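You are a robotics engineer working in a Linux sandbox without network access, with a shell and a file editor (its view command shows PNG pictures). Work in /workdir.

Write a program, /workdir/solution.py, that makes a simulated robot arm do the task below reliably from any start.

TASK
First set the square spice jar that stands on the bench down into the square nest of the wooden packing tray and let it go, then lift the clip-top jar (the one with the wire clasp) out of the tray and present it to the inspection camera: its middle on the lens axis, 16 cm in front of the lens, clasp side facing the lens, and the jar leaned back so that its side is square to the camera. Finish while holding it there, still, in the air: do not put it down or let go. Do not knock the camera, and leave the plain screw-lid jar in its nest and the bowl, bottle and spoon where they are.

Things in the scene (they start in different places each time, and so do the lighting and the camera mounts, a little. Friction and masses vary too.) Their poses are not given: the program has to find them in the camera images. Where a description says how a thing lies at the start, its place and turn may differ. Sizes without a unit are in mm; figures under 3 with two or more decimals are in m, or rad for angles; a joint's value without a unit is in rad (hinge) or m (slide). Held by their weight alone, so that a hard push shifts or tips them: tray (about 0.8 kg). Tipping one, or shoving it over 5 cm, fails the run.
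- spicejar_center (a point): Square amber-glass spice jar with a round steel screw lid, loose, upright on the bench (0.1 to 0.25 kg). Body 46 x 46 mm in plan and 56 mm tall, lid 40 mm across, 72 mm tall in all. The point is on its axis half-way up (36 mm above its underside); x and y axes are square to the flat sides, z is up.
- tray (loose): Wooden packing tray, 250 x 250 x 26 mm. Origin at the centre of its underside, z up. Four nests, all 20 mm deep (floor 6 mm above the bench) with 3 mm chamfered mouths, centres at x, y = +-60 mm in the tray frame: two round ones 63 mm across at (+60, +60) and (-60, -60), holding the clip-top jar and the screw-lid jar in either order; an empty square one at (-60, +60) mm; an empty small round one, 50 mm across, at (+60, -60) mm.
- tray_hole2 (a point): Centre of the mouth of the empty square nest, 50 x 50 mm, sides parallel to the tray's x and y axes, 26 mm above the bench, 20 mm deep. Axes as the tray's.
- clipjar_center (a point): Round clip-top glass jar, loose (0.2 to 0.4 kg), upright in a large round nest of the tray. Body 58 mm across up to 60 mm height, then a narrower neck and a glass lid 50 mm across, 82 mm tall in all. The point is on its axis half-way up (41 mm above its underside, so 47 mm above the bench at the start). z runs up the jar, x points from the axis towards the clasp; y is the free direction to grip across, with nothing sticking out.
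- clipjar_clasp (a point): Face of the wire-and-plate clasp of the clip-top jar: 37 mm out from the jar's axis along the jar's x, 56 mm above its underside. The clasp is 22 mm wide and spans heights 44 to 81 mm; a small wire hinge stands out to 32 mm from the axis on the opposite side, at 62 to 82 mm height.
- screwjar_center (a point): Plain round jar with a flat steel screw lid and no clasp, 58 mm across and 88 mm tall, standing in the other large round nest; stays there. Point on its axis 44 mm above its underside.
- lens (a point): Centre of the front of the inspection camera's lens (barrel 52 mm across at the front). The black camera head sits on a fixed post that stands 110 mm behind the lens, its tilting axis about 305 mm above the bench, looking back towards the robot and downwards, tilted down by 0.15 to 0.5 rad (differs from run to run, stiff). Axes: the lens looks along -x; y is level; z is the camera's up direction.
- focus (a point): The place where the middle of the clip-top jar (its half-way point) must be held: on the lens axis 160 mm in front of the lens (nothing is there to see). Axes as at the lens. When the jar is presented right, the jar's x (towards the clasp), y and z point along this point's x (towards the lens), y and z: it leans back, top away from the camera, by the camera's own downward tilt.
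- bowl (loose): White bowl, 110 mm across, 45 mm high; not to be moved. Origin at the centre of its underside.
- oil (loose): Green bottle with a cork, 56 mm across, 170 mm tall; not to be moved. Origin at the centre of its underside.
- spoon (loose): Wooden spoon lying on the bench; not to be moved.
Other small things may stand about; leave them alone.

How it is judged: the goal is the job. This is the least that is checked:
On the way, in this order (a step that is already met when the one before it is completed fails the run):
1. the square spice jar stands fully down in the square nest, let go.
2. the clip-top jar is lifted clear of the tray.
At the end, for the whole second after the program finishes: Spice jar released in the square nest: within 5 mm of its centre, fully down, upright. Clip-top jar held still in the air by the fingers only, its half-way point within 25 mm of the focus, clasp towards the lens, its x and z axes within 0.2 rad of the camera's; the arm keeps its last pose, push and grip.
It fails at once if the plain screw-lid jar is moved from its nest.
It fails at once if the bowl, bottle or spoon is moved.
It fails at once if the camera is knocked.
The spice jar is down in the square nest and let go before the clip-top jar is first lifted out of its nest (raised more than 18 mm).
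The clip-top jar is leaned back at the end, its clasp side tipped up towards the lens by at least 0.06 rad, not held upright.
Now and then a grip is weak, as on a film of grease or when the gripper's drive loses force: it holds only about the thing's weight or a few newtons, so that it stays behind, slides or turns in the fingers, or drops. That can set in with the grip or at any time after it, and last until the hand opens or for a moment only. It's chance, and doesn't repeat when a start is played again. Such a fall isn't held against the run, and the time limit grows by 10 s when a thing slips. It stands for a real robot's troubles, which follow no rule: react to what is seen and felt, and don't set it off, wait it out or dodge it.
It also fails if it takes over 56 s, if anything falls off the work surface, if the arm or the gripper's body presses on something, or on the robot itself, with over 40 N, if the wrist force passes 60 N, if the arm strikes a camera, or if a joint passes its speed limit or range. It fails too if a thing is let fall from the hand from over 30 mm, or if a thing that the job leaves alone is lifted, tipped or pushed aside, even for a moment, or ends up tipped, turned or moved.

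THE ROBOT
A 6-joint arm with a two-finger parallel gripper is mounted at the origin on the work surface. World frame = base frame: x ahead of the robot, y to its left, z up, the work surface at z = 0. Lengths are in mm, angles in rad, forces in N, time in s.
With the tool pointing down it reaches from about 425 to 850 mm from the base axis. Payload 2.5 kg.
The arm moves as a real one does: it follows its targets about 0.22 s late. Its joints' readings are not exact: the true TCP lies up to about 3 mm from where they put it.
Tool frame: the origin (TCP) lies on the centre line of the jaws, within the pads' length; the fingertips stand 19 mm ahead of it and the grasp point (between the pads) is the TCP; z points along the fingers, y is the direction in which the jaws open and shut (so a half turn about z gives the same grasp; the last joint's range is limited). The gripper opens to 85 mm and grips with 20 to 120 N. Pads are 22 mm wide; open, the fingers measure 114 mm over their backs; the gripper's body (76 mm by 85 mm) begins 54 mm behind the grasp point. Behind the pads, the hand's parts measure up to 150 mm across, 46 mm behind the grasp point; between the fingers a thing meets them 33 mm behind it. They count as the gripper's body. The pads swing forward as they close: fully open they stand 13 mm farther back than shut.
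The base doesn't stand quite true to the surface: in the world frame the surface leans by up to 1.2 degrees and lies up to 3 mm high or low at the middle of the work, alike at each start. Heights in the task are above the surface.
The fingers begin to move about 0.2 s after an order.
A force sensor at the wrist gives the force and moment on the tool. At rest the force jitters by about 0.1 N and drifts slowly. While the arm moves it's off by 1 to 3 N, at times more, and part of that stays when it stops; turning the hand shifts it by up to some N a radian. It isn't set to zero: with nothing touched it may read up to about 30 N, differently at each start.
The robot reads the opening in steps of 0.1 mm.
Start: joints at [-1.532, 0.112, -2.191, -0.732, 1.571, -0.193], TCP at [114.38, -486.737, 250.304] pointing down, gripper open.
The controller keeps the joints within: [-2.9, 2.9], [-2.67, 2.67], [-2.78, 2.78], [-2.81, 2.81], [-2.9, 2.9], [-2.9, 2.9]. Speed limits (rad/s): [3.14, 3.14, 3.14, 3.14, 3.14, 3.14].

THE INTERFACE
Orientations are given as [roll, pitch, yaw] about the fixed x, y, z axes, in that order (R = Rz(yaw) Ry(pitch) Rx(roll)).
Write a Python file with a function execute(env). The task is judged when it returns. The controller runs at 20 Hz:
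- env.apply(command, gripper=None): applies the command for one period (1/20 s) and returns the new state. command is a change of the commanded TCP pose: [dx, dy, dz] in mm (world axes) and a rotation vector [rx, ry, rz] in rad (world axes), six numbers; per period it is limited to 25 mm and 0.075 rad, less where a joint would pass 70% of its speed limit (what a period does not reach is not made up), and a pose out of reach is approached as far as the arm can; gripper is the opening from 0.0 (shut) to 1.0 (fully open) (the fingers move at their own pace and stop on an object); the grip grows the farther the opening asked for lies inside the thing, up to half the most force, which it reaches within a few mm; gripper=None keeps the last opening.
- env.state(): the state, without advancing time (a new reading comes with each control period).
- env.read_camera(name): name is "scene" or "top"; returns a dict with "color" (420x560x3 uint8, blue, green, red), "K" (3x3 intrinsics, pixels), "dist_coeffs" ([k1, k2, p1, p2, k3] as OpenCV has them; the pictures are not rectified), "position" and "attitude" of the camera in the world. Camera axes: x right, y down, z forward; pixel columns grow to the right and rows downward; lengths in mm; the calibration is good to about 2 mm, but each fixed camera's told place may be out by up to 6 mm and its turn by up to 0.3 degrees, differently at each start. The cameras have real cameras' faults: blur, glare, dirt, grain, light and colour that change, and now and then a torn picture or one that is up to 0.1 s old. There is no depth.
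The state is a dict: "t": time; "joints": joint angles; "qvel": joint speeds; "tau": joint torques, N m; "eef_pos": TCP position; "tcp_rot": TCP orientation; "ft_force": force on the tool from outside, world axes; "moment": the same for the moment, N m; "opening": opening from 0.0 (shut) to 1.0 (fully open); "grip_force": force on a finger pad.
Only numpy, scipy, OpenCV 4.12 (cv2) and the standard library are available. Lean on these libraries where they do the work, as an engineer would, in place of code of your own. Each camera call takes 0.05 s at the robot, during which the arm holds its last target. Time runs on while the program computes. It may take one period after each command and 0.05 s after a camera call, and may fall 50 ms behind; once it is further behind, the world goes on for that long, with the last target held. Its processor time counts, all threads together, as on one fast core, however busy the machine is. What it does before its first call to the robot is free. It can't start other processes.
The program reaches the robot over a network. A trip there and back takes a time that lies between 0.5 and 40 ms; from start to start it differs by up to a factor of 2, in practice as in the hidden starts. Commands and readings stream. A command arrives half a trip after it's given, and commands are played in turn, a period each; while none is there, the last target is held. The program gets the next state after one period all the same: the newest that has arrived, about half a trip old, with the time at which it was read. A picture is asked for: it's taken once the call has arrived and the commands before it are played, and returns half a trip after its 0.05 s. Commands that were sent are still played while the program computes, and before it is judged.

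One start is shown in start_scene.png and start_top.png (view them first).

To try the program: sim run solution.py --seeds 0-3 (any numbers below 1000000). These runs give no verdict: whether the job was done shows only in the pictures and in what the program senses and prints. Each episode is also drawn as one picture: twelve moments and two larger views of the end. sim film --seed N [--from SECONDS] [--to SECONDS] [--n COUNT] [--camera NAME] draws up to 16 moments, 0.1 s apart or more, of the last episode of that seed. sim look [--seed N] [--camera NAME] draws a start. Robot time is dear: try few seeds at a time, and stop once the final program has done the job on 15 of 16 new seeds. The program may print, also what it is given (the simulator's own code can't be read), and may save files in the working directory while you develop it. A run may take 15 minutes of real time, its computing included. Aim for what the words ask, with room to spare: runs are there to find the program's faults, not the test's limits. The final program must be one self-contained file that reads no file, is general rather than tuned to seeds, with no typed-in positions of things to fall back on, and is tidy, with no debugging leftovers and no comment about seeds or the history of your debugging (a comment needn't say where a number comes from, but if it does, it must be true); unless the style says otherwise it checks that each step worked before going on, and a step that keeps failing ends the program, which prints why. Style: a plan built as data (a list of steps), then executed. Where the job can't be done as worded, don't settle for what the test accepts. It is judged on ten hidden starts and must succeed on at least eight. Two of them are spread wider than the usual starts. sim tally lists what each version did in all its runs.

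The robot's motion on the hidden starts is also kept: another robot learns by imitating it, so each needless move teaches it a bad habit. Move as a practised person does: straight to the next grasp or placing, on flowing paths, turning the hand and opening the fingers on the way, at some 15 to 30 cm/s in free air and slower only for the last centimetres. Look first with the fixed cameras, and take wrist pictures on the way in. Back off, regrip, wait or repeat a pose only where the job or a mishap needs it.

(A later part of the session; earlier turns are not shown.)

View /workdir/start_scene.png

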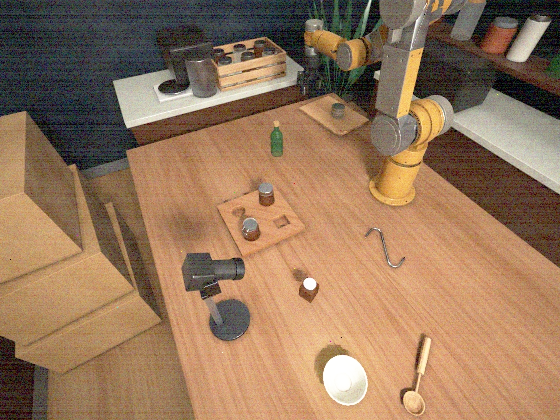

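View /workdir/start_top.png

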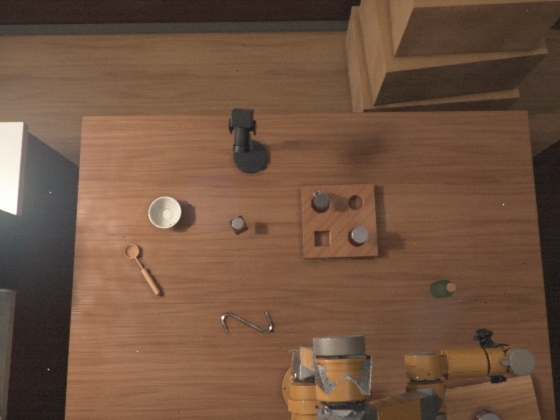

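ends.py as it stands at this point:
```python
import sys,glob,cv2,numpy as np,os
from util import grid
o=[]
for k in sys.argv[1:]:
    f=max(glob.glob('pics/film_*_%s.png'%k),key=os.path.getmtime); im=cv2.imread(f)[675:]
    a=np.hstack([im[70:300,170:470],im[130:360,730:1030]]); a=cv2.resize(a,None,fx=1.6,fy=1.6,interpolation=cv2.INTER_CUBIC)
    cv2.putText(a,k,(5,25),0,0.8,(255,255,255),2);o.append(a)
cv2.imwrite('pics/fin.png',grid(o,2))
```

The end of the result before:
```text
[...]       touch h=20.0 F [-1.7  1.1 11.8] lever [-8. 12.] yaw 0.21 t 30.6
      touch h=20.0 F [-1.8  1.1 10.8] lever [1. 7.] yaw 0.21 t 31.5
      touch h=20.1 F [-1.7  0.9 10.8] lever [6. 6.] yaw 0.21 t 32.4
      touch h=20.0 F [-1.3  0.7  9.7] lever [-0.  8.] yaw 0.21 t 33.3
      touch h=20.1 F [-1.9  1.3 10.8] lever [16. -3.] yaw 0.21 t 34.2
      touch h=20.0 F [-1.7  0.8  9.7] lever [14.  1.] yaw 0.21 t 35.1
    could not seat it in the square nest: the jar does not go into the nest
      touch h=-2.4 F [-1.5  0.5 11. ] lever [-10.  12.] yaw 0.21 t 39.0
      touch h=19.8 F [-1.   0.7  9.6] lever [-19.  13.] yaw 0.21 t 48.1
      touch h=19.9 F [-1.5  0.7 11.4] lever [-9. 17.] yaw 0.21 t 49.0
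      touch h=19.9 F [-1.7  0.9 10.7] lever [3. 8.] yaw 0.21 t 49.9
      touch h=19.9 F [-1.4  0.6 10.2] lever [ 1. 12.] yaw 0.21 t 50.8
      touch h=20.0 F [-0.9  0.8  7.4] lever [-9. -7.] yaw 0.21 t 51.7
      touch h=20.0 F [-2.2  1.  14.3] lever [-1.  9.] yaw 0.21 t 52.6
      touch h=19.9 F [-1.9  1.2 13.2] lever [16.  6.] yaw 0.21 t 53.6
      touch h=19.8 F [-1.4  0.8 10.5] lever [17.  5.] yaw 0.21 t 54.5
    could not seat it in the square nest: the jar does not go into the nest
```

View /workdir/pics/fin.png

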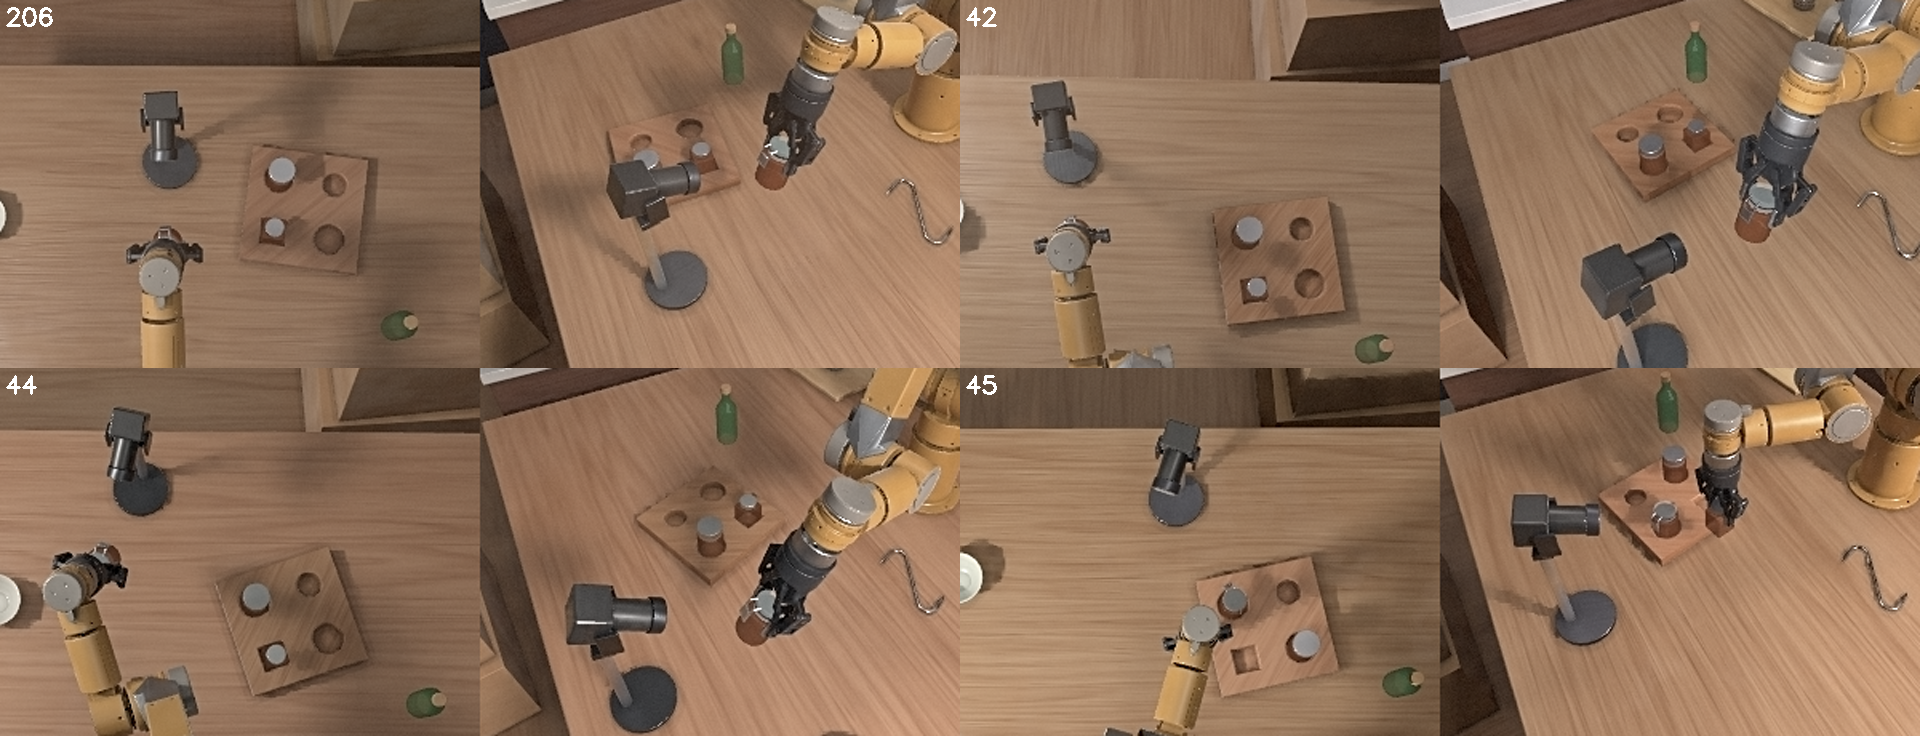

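```bash
cd /workdir && python3 - <<'E'
import ast,re
s=open('solution.py').read(); t=ast.parse(s)
names=set()
for n in ast.walk(t):
    if isinstance(n,(ast.FunctionDef,ast.ClassDef)): names.add(n.name)
    if isinstance(n,ast.Name) and isinstance(n.ctx,ast.Store): names.add(n.id)
    if isinstance(n,ast.Attribute) and isinstance(n.ctx,ast.Store): names.add(n.attr)
    if isinstance(n,ast.alias): names.add(n.asname or n.name)
print([n for n in names if len(re.findall(r'\b'+n+r'\b',s))<2])
print([l for l in s.split('\n') if re.search('seed|debug|open\(|pickle',l)])
E
sed -n '/def seat_spice/,/def grasp_clip/p' solution.py; md5sum solution.py
sim run solution.py --seeds 300-307 | grep -v drawn; python3 ends.py $(seq 300 307)
```

View /workdir/pics/fin.png

```text
['execute']
[]
    def seat_spice(self, jar):
        """Carry the jar over and lower it into the nest; if it meets the rim, feel for the mouth."""
        arm = self.arm
        tray, origin = self.scene.pose("tray")
        floor = origin + tray @ (SQUARE_NEST + NEST_FLOOR * UP)
        rotation, position = self.hand_pose_for(tray @ turn(z=self.quarter * np.pi / 2), floor)
        position -= SEATING_BIAS * rotation[:, 0]
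        above = position + (NEST_DEPTH + 5) * UP
        try:
            self.travel(rotation, above, jar, rise=32, drop=16, end_speed=CREEP)
        except WeakGrip:
            if np.linalg.norm((arm.position - above)[:2]) > 110 or arm.opening < JARS[jar].width - 3:
                raise
            arm.width = arm.opening     # the nest is the nearest place to set it down
            self.travel(rotation, above, jar, drop=np.clip(arm.position[2] - above[2], 0, 16), end_speed=CREEP)
        arm.needs_firm_grip = False     # from here a jar that slides goes where it is meant to
        bottom = position[2] - self.scene.values["arm"][2]
        first_aim, lowest_rim = arm.position, bottom + NEST_DEPTH - 2.5
        for _ in range(8):
            touch = arm.lower(bottom - 7)
            if touch is None:
                return
            height, load = touch
            if height < lowest_rim:
                self.scene.values[jar] = np.r_[floor[:2], self.scene.values["tray"][2], NEST_FLOOR]
                self.seated = abs(height - bottom) < 8
                return
            lowest_rim = bottom + NEST_DEPTH - 10   # pressing on the rim may push the jar up in the fingers
            # Force and moment give the point of the underside that bears.
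            reach = SENSOR_BEHIND + self.held[1]
            lever = np.array([-reach * load[0] - 1000 * load[4], -reach * load[1] + 1000 * load[3], 0]) / load[2]
            aim = ((arm.position - first_aim) @ tray)[:2]
            self.rim_touches.append((aim, (lever @ tray)[:2]))
            arm.edge_over(tray[:, :2] @ (likeliest_nest(self.rim_touches) - aim))
        raise Failure("the jar does not go into the nest")

    def let_go(self, jar):
        """Open the fingers. If touch has left the seat in doubt, the remedy has a look at it."""
        if self.held is not None:
            self.arm.open_to(FULL_OPENING, JARS[jar].width + 4)
            self.held, self.rim_touches = None, []
        if not self.seated:
            raise Failure("the jar was not felt to stand on the nest's floor")

    def grasp_clip(self, jar):
c667e0b43c83c079e10ee7b0df8d4903  solution.py
seed 300: ran (17.57 s, 0.66 s of it while the program computed)
  peaks (forces smoothed over 0.04 s; joint_speed as a share of its limit): {'wrist_N': 15.79, 'joint_speed': 0.31}
  printed:
    done
seed 301: ran (19.71 s, 0.65 s of it while the program computed)
  peaks (forces smoothed over 0.04 s; joint_speed as a share of its limit): {'wrist_N': 8.8, 'joint_speed': 0.39}
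  printed:
    done
seed 302: ran (18.91 s, 0.64 s of it while the program computed)
  peaks (forces smoothed over 0.04 s; joint_speed as a share of its limit): {'wrist_N': 7.99, 'joint_speed': 0.27}
  printed:
    done
seed 303: ran (18.66 s, 0.64 s of it while the program computed)
  peaks (forces smoothed over 0.04 s; joint_speed as a share of its limit): {'wrist_N': 15.03, 'joint_speed': 0.48}
  printed:
    done
seed 304: ran (16.51 s, 0.6 s of it while the program computed)
  peaks (forces smoothed over 0.04 s; joint_speed as a share of its limit): {'wrist_N': 10.6, 'joint_speed': 0.31}
  printed:
    done
seed 305: ran (17.49 s, 0.59 s of it while the program computed)
  peaks (forces smoothed over 0.04 s; joint_speed as a share of its limit): {'wrist_N': 14.52, 'joint_speed': 0.2}
  printed:
    done
seed 306: ran (17.64 s, 0.57 s of it while the program computed)
  peaks (forces smoothed over 0.04 s; joint_speed as a share of its limit): {'wrist_N': 14.26, 'joint_speed': 0.32}
  printed:
    done
seed 307: ran (20.42 s, 0.73 s of it while the program computed)
  peaks (forces smoothed over 0.04 s; joint_speed as a share of its limit): {'wrist_N': 10.85, 'joint_speed': 0.4}
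  printed:
    done
8 run
<stdin>:10: SyntaxWarning: invalid escape sequence '\('
```

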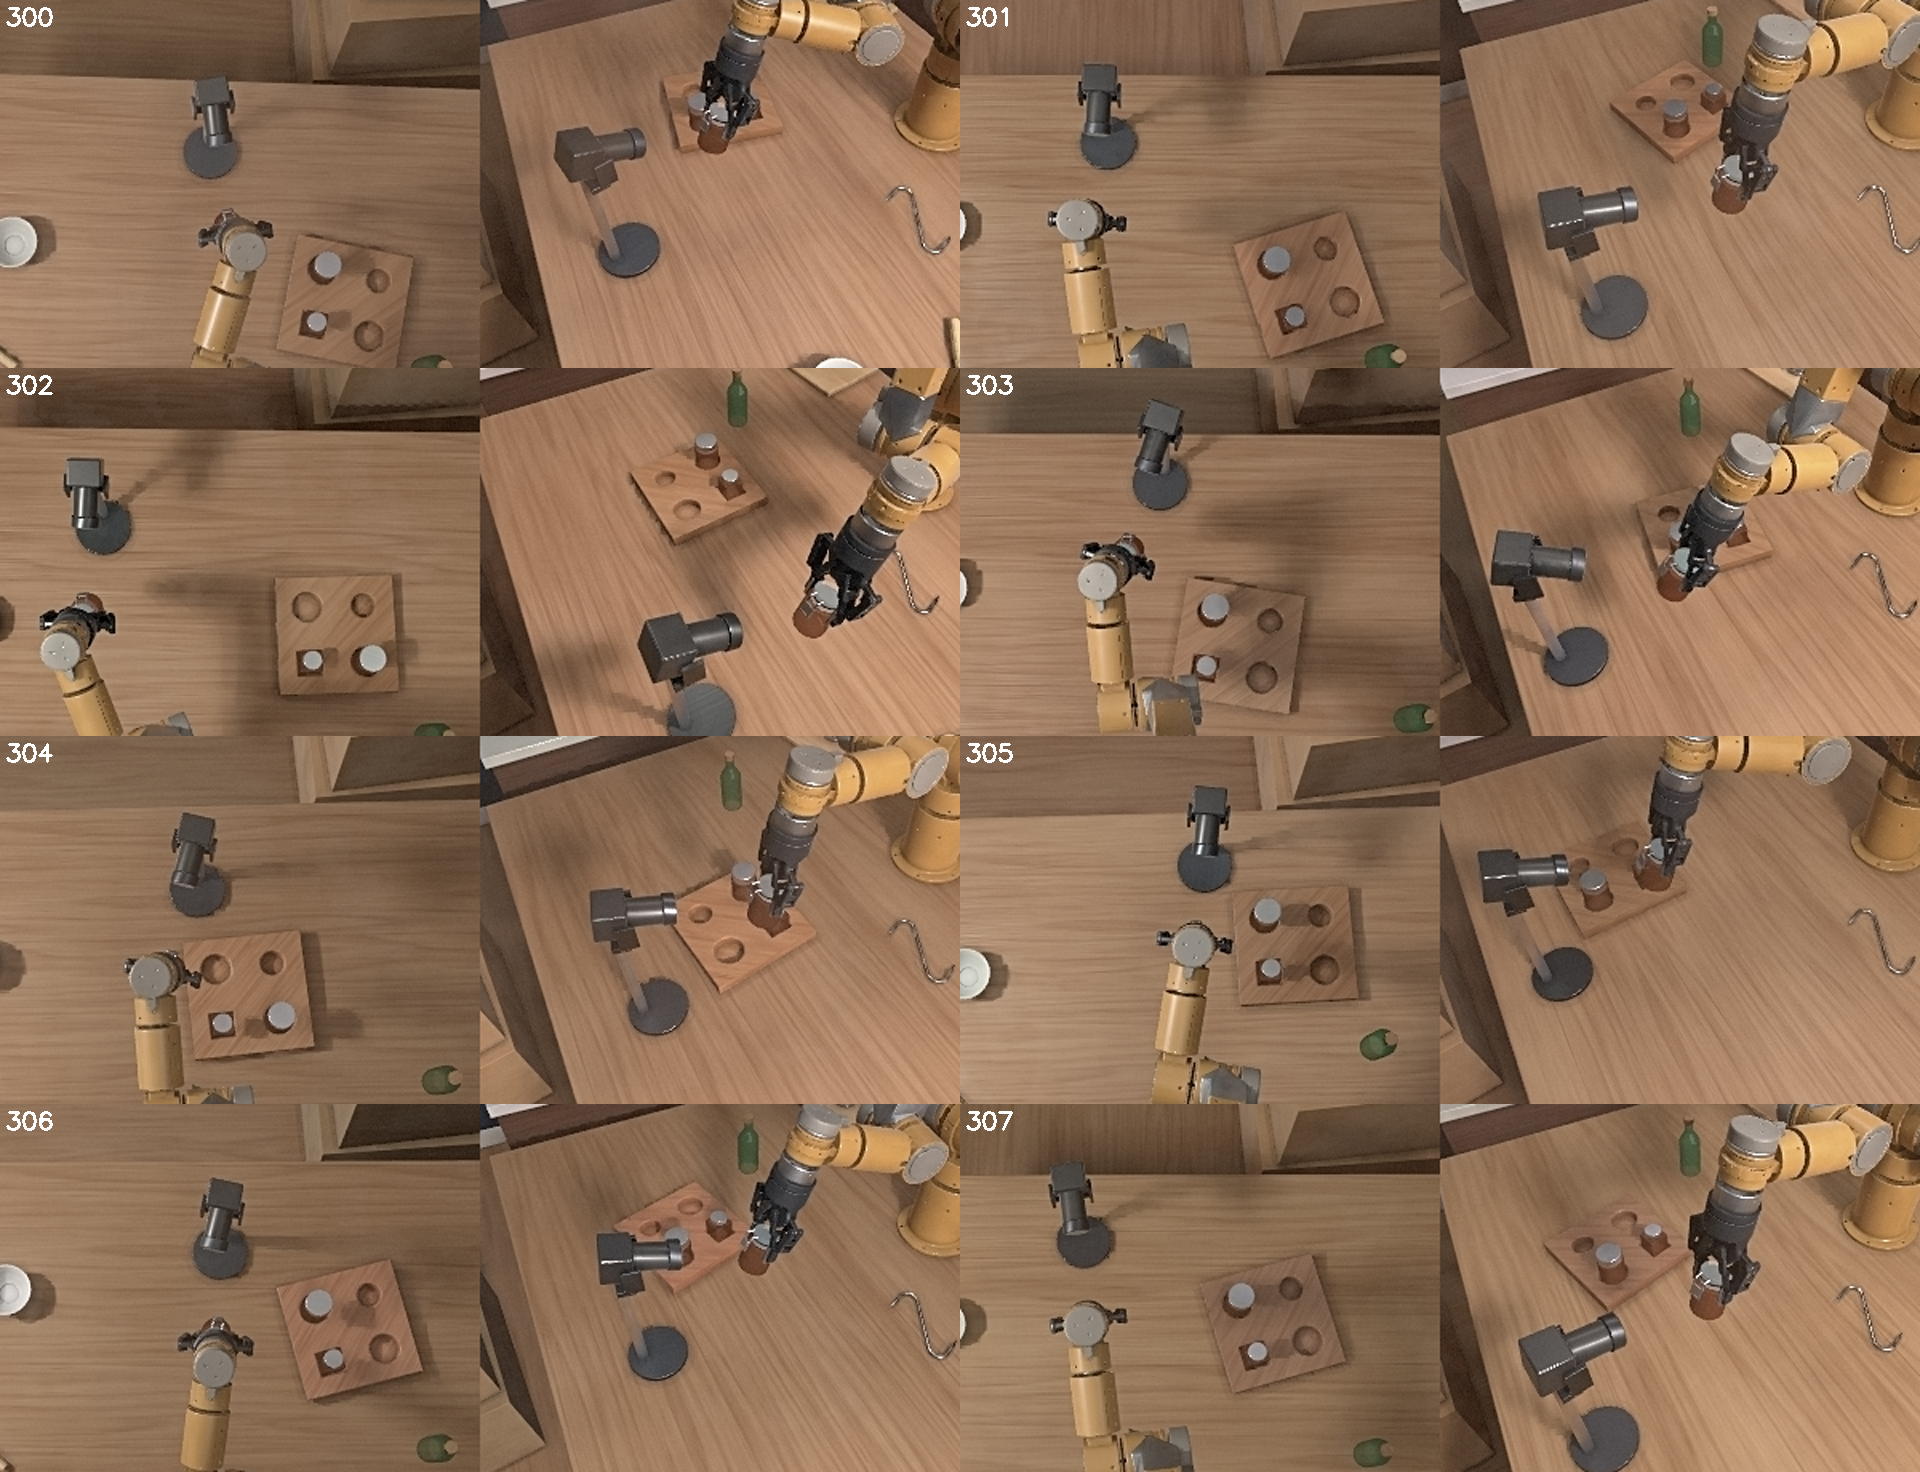

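```bash
cd /workdir && sim run solution.py --seeds 308-315 | grep -v drawn; python3 ends.py $(seq 308 315)
```

View /workdir/pics/fin.png

```text
seed 308: ran (16.21 s, 0.63 s of it while the program computed)
  peaks (forces smoothed over 0.04 s; joint_speed as a share of its limit): {'wrist_N': 14.94, 'joint_speed': 0.4}
  printed:
    done
seed 309: ran (16.64 s, 0.64 s of it while the program computed)
  peaks (forces smoothed over 0.04 s; joint_speed as a share of its limit): {'wrist_N': 16.94, 'joint_speed': 0.35}
  printed:
    done
seed 310: ran (16.89 s, 0.58 s of it while the program computed)
  peaks (forces smoothed over 0.04 s; joint_speed as a share of its limit): {'wrist_N': 11.42, 'joint_speed': 0.36}
  printed:
    done
seed 311: ran (17.58 s, 0.58 s of it while the program computed)
  peaks (forces smoothed over 0.04 s; joint_speed as a share of its limit): {'wrist_N': 10.68, 'joint_speed': 0.33}
  printed:
    done
seed 312: ran (18.01 s, 0.59 s of it while the program computed)
  peaks (forces smoothed over 0.04 s; joint_speed as a share of its limit): {'wrist_N': 5.64, 'joint_speed': 0.21}
  printed:
    done
seed 313: ran (18.35 s, 0.54 s of it while the program computed)
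  peaks (forces smoothed over 0.04 s; joint_speed as a share of its limit): {'wrist_N': 11.7, 'joint_speed': 0.29}
  printed:
    done
seed 314: ran (17.53 s, 0.58 s of it while the program computed)
  peaks (forces smoothed over 0.04 s; joint_speed as a share of its limit): {'wrist_N': 8.19, 'joint_speed': 0.38}
  printed:
    done
seed 315: ran (19.68 s, 0.62 s of it while the program computed)
  peaks (forces smoothed over 0.04 s; joint_speed as a share of its limit): {'wrist_N': 12.18, 'joint_speed': 0.55}
  printed:
    could not seat it in the square nest: the grip went weak
    done
8 run
```

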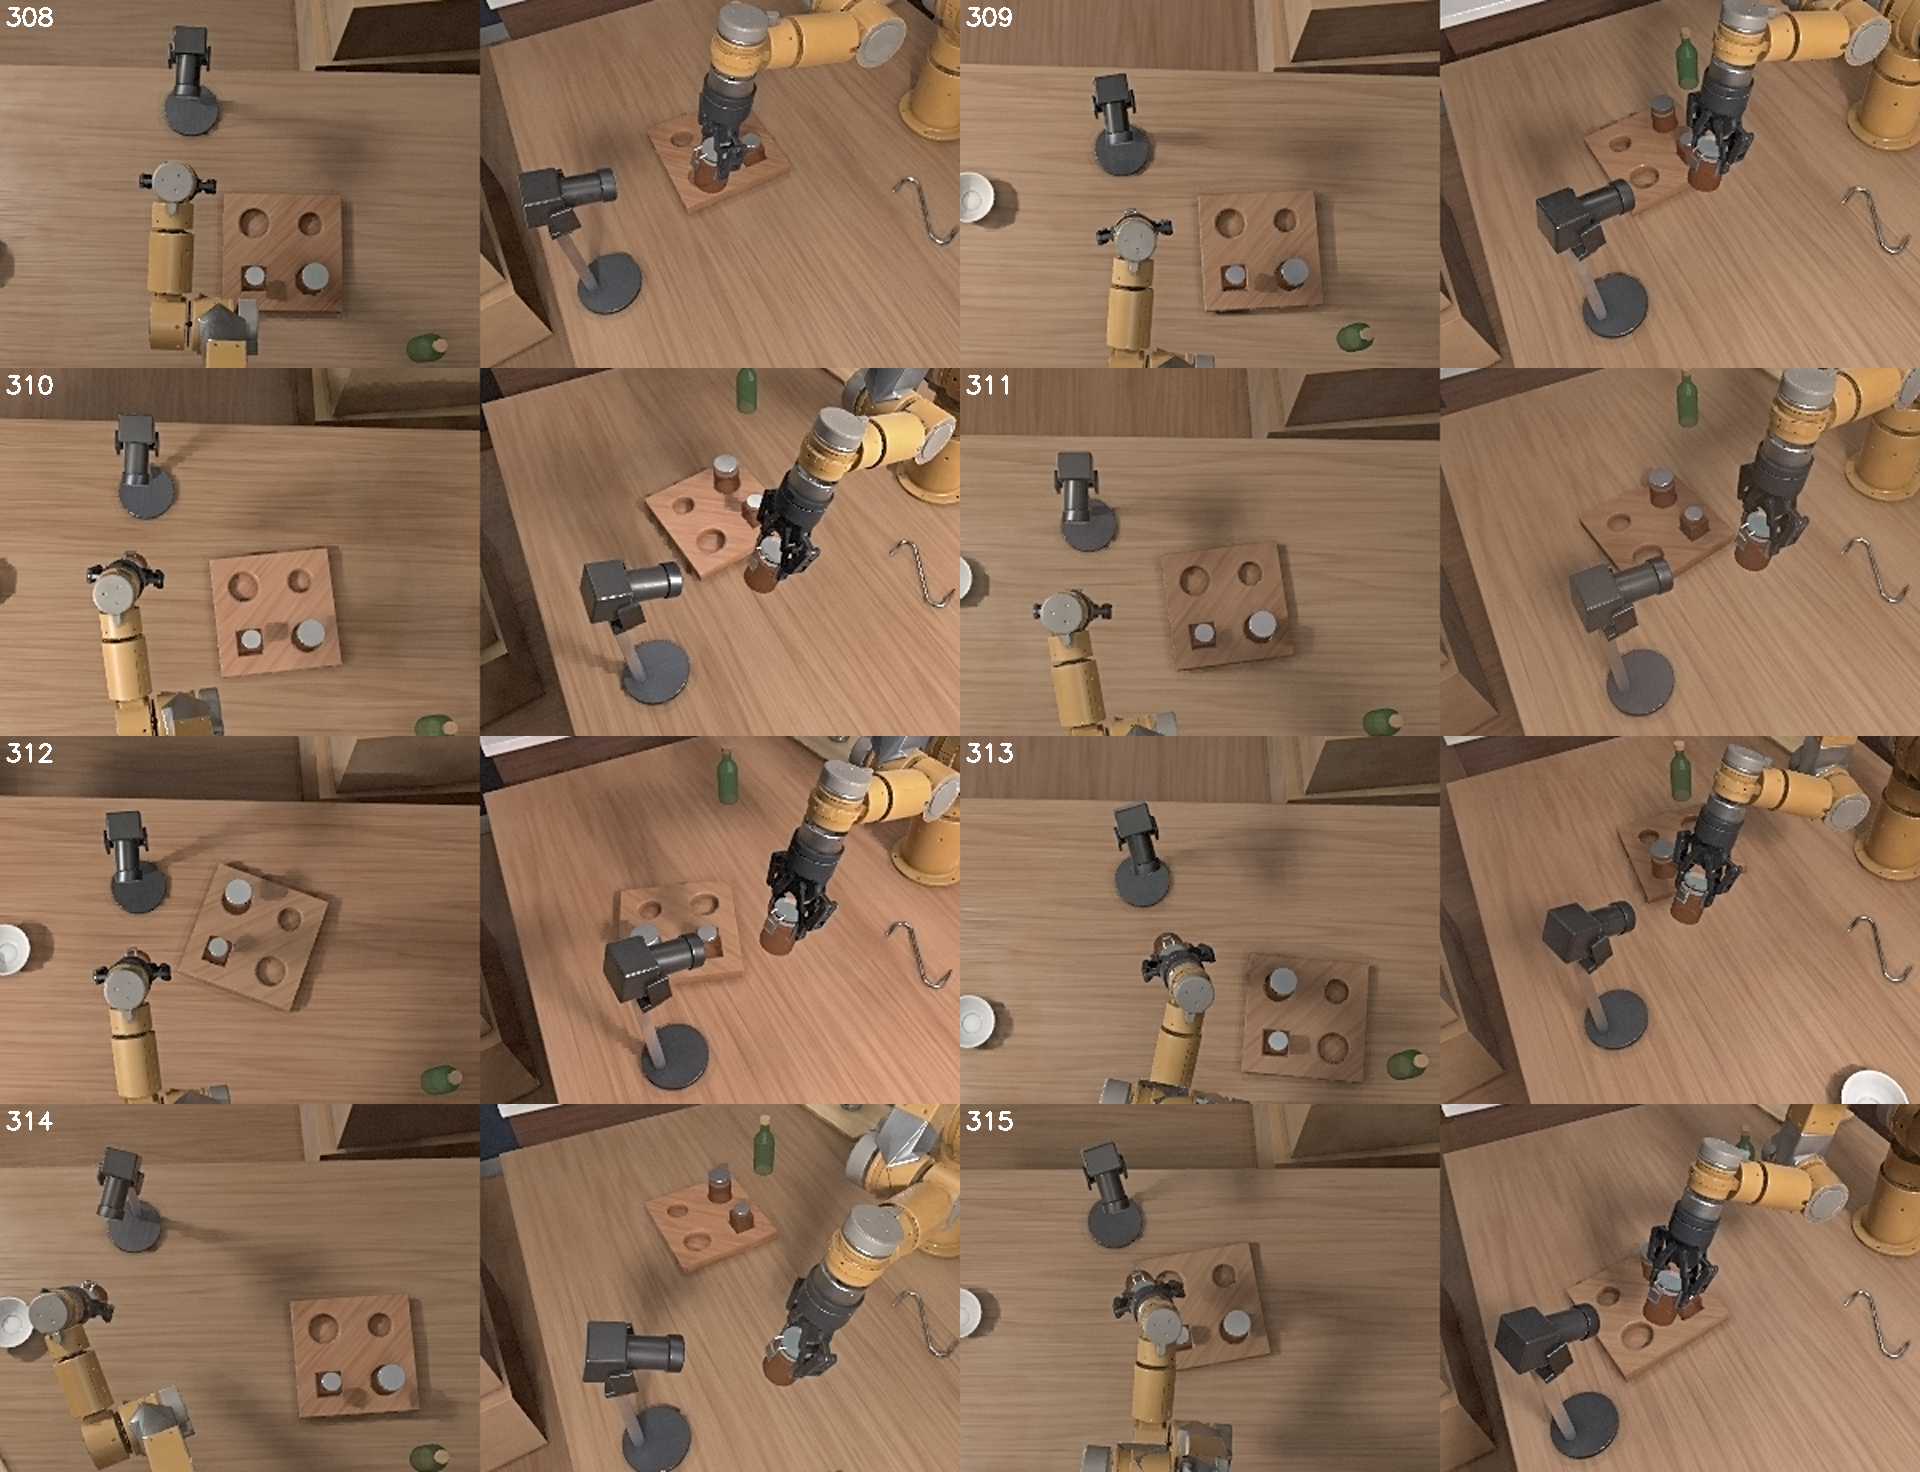

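```bash
cd /workdir && sim film --seed 315 --from 4 --to 19.5 --n 16 --camera scene; sim tally | tail -12; md5sum solution.py
```

```text
picture: /workdir/pics/part_3_315.png
version 23, d3.py: 1 runs, on seeds 206; peak wrist force 12 N, highest fall 0 mm, largest shift of a thing to be left alone 1 mm
version 24, i206.py: 1 runs, on seeds 206; peak wrist force 10 N, highest fall 0 mm, largest shift of a thing to be left alone 0 mm
version 25, i206.py: 1 runs, on seeds 206; peak wrist force 6 N, highest fall 1 mm, largest shift of a thing to be left alone 0 mm
version 26, i41.py: 1 runs, on seeds 41; peak wrist force 8 N, highest fall 0 mm, largest shift of a thing to be left alone 1 mm
version 27, i42.py: 1 runs, on seeds 42; peak wrist force 15 N, highest fall 4 mm, largest shift of a thing to be left alone 1 mm
version 28, i43.py: 1 runs, on seeds 43; peak wrist force 11 N, highest fall 0 mm, largest shift of a thing to be left alone 0 mm
version 29, d4.py: 2 runs, on seeds 43,206; peak wrist force 13 N, highest fall 0 mm, largest shift of a thing to be left alone 0 mm
version 30, i42.py: 1 runs, on seeds 42; peak wrist force 11 N, highest fall 0 mm, largest shift of a thing to be left alone 0 mm
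version 31, i206.py: 1 runs, on seeds 206; peak wrist force 9 N, highest fall 0 mm, largest shift of a thing to be left alone 0 mm
version 32, i44.py: 1 runs, on seeds 44; peak wrist force 14 N, highest fall 0 mm, largest shift of a thing to be left alone 0 mm
version 33, i45.py: 1 runs, on seeds 45; peak wrist force 15 N, highest fall 0 mm, largest shift of a thing to be left alone 0 mm
version 34, solution.py as it stands: 16 runs, on seeds 300-315; peak wrist force 17 N, highest fall 0 mm, largest shift of a thing to be left alone 1 mm
c667e0b43c83c079e10ee7b0df8d4903  solution.py
```

View /workdir/pics/part_3_315.png

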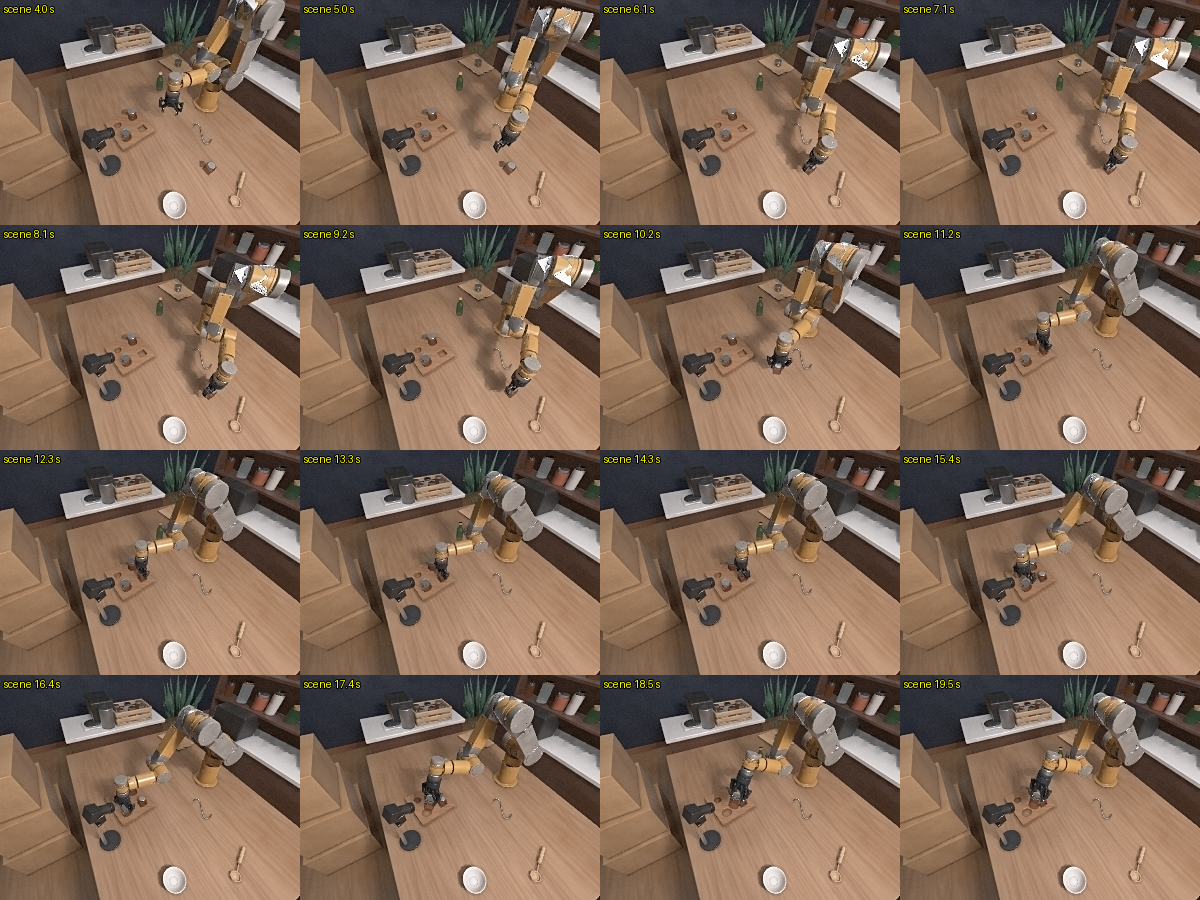

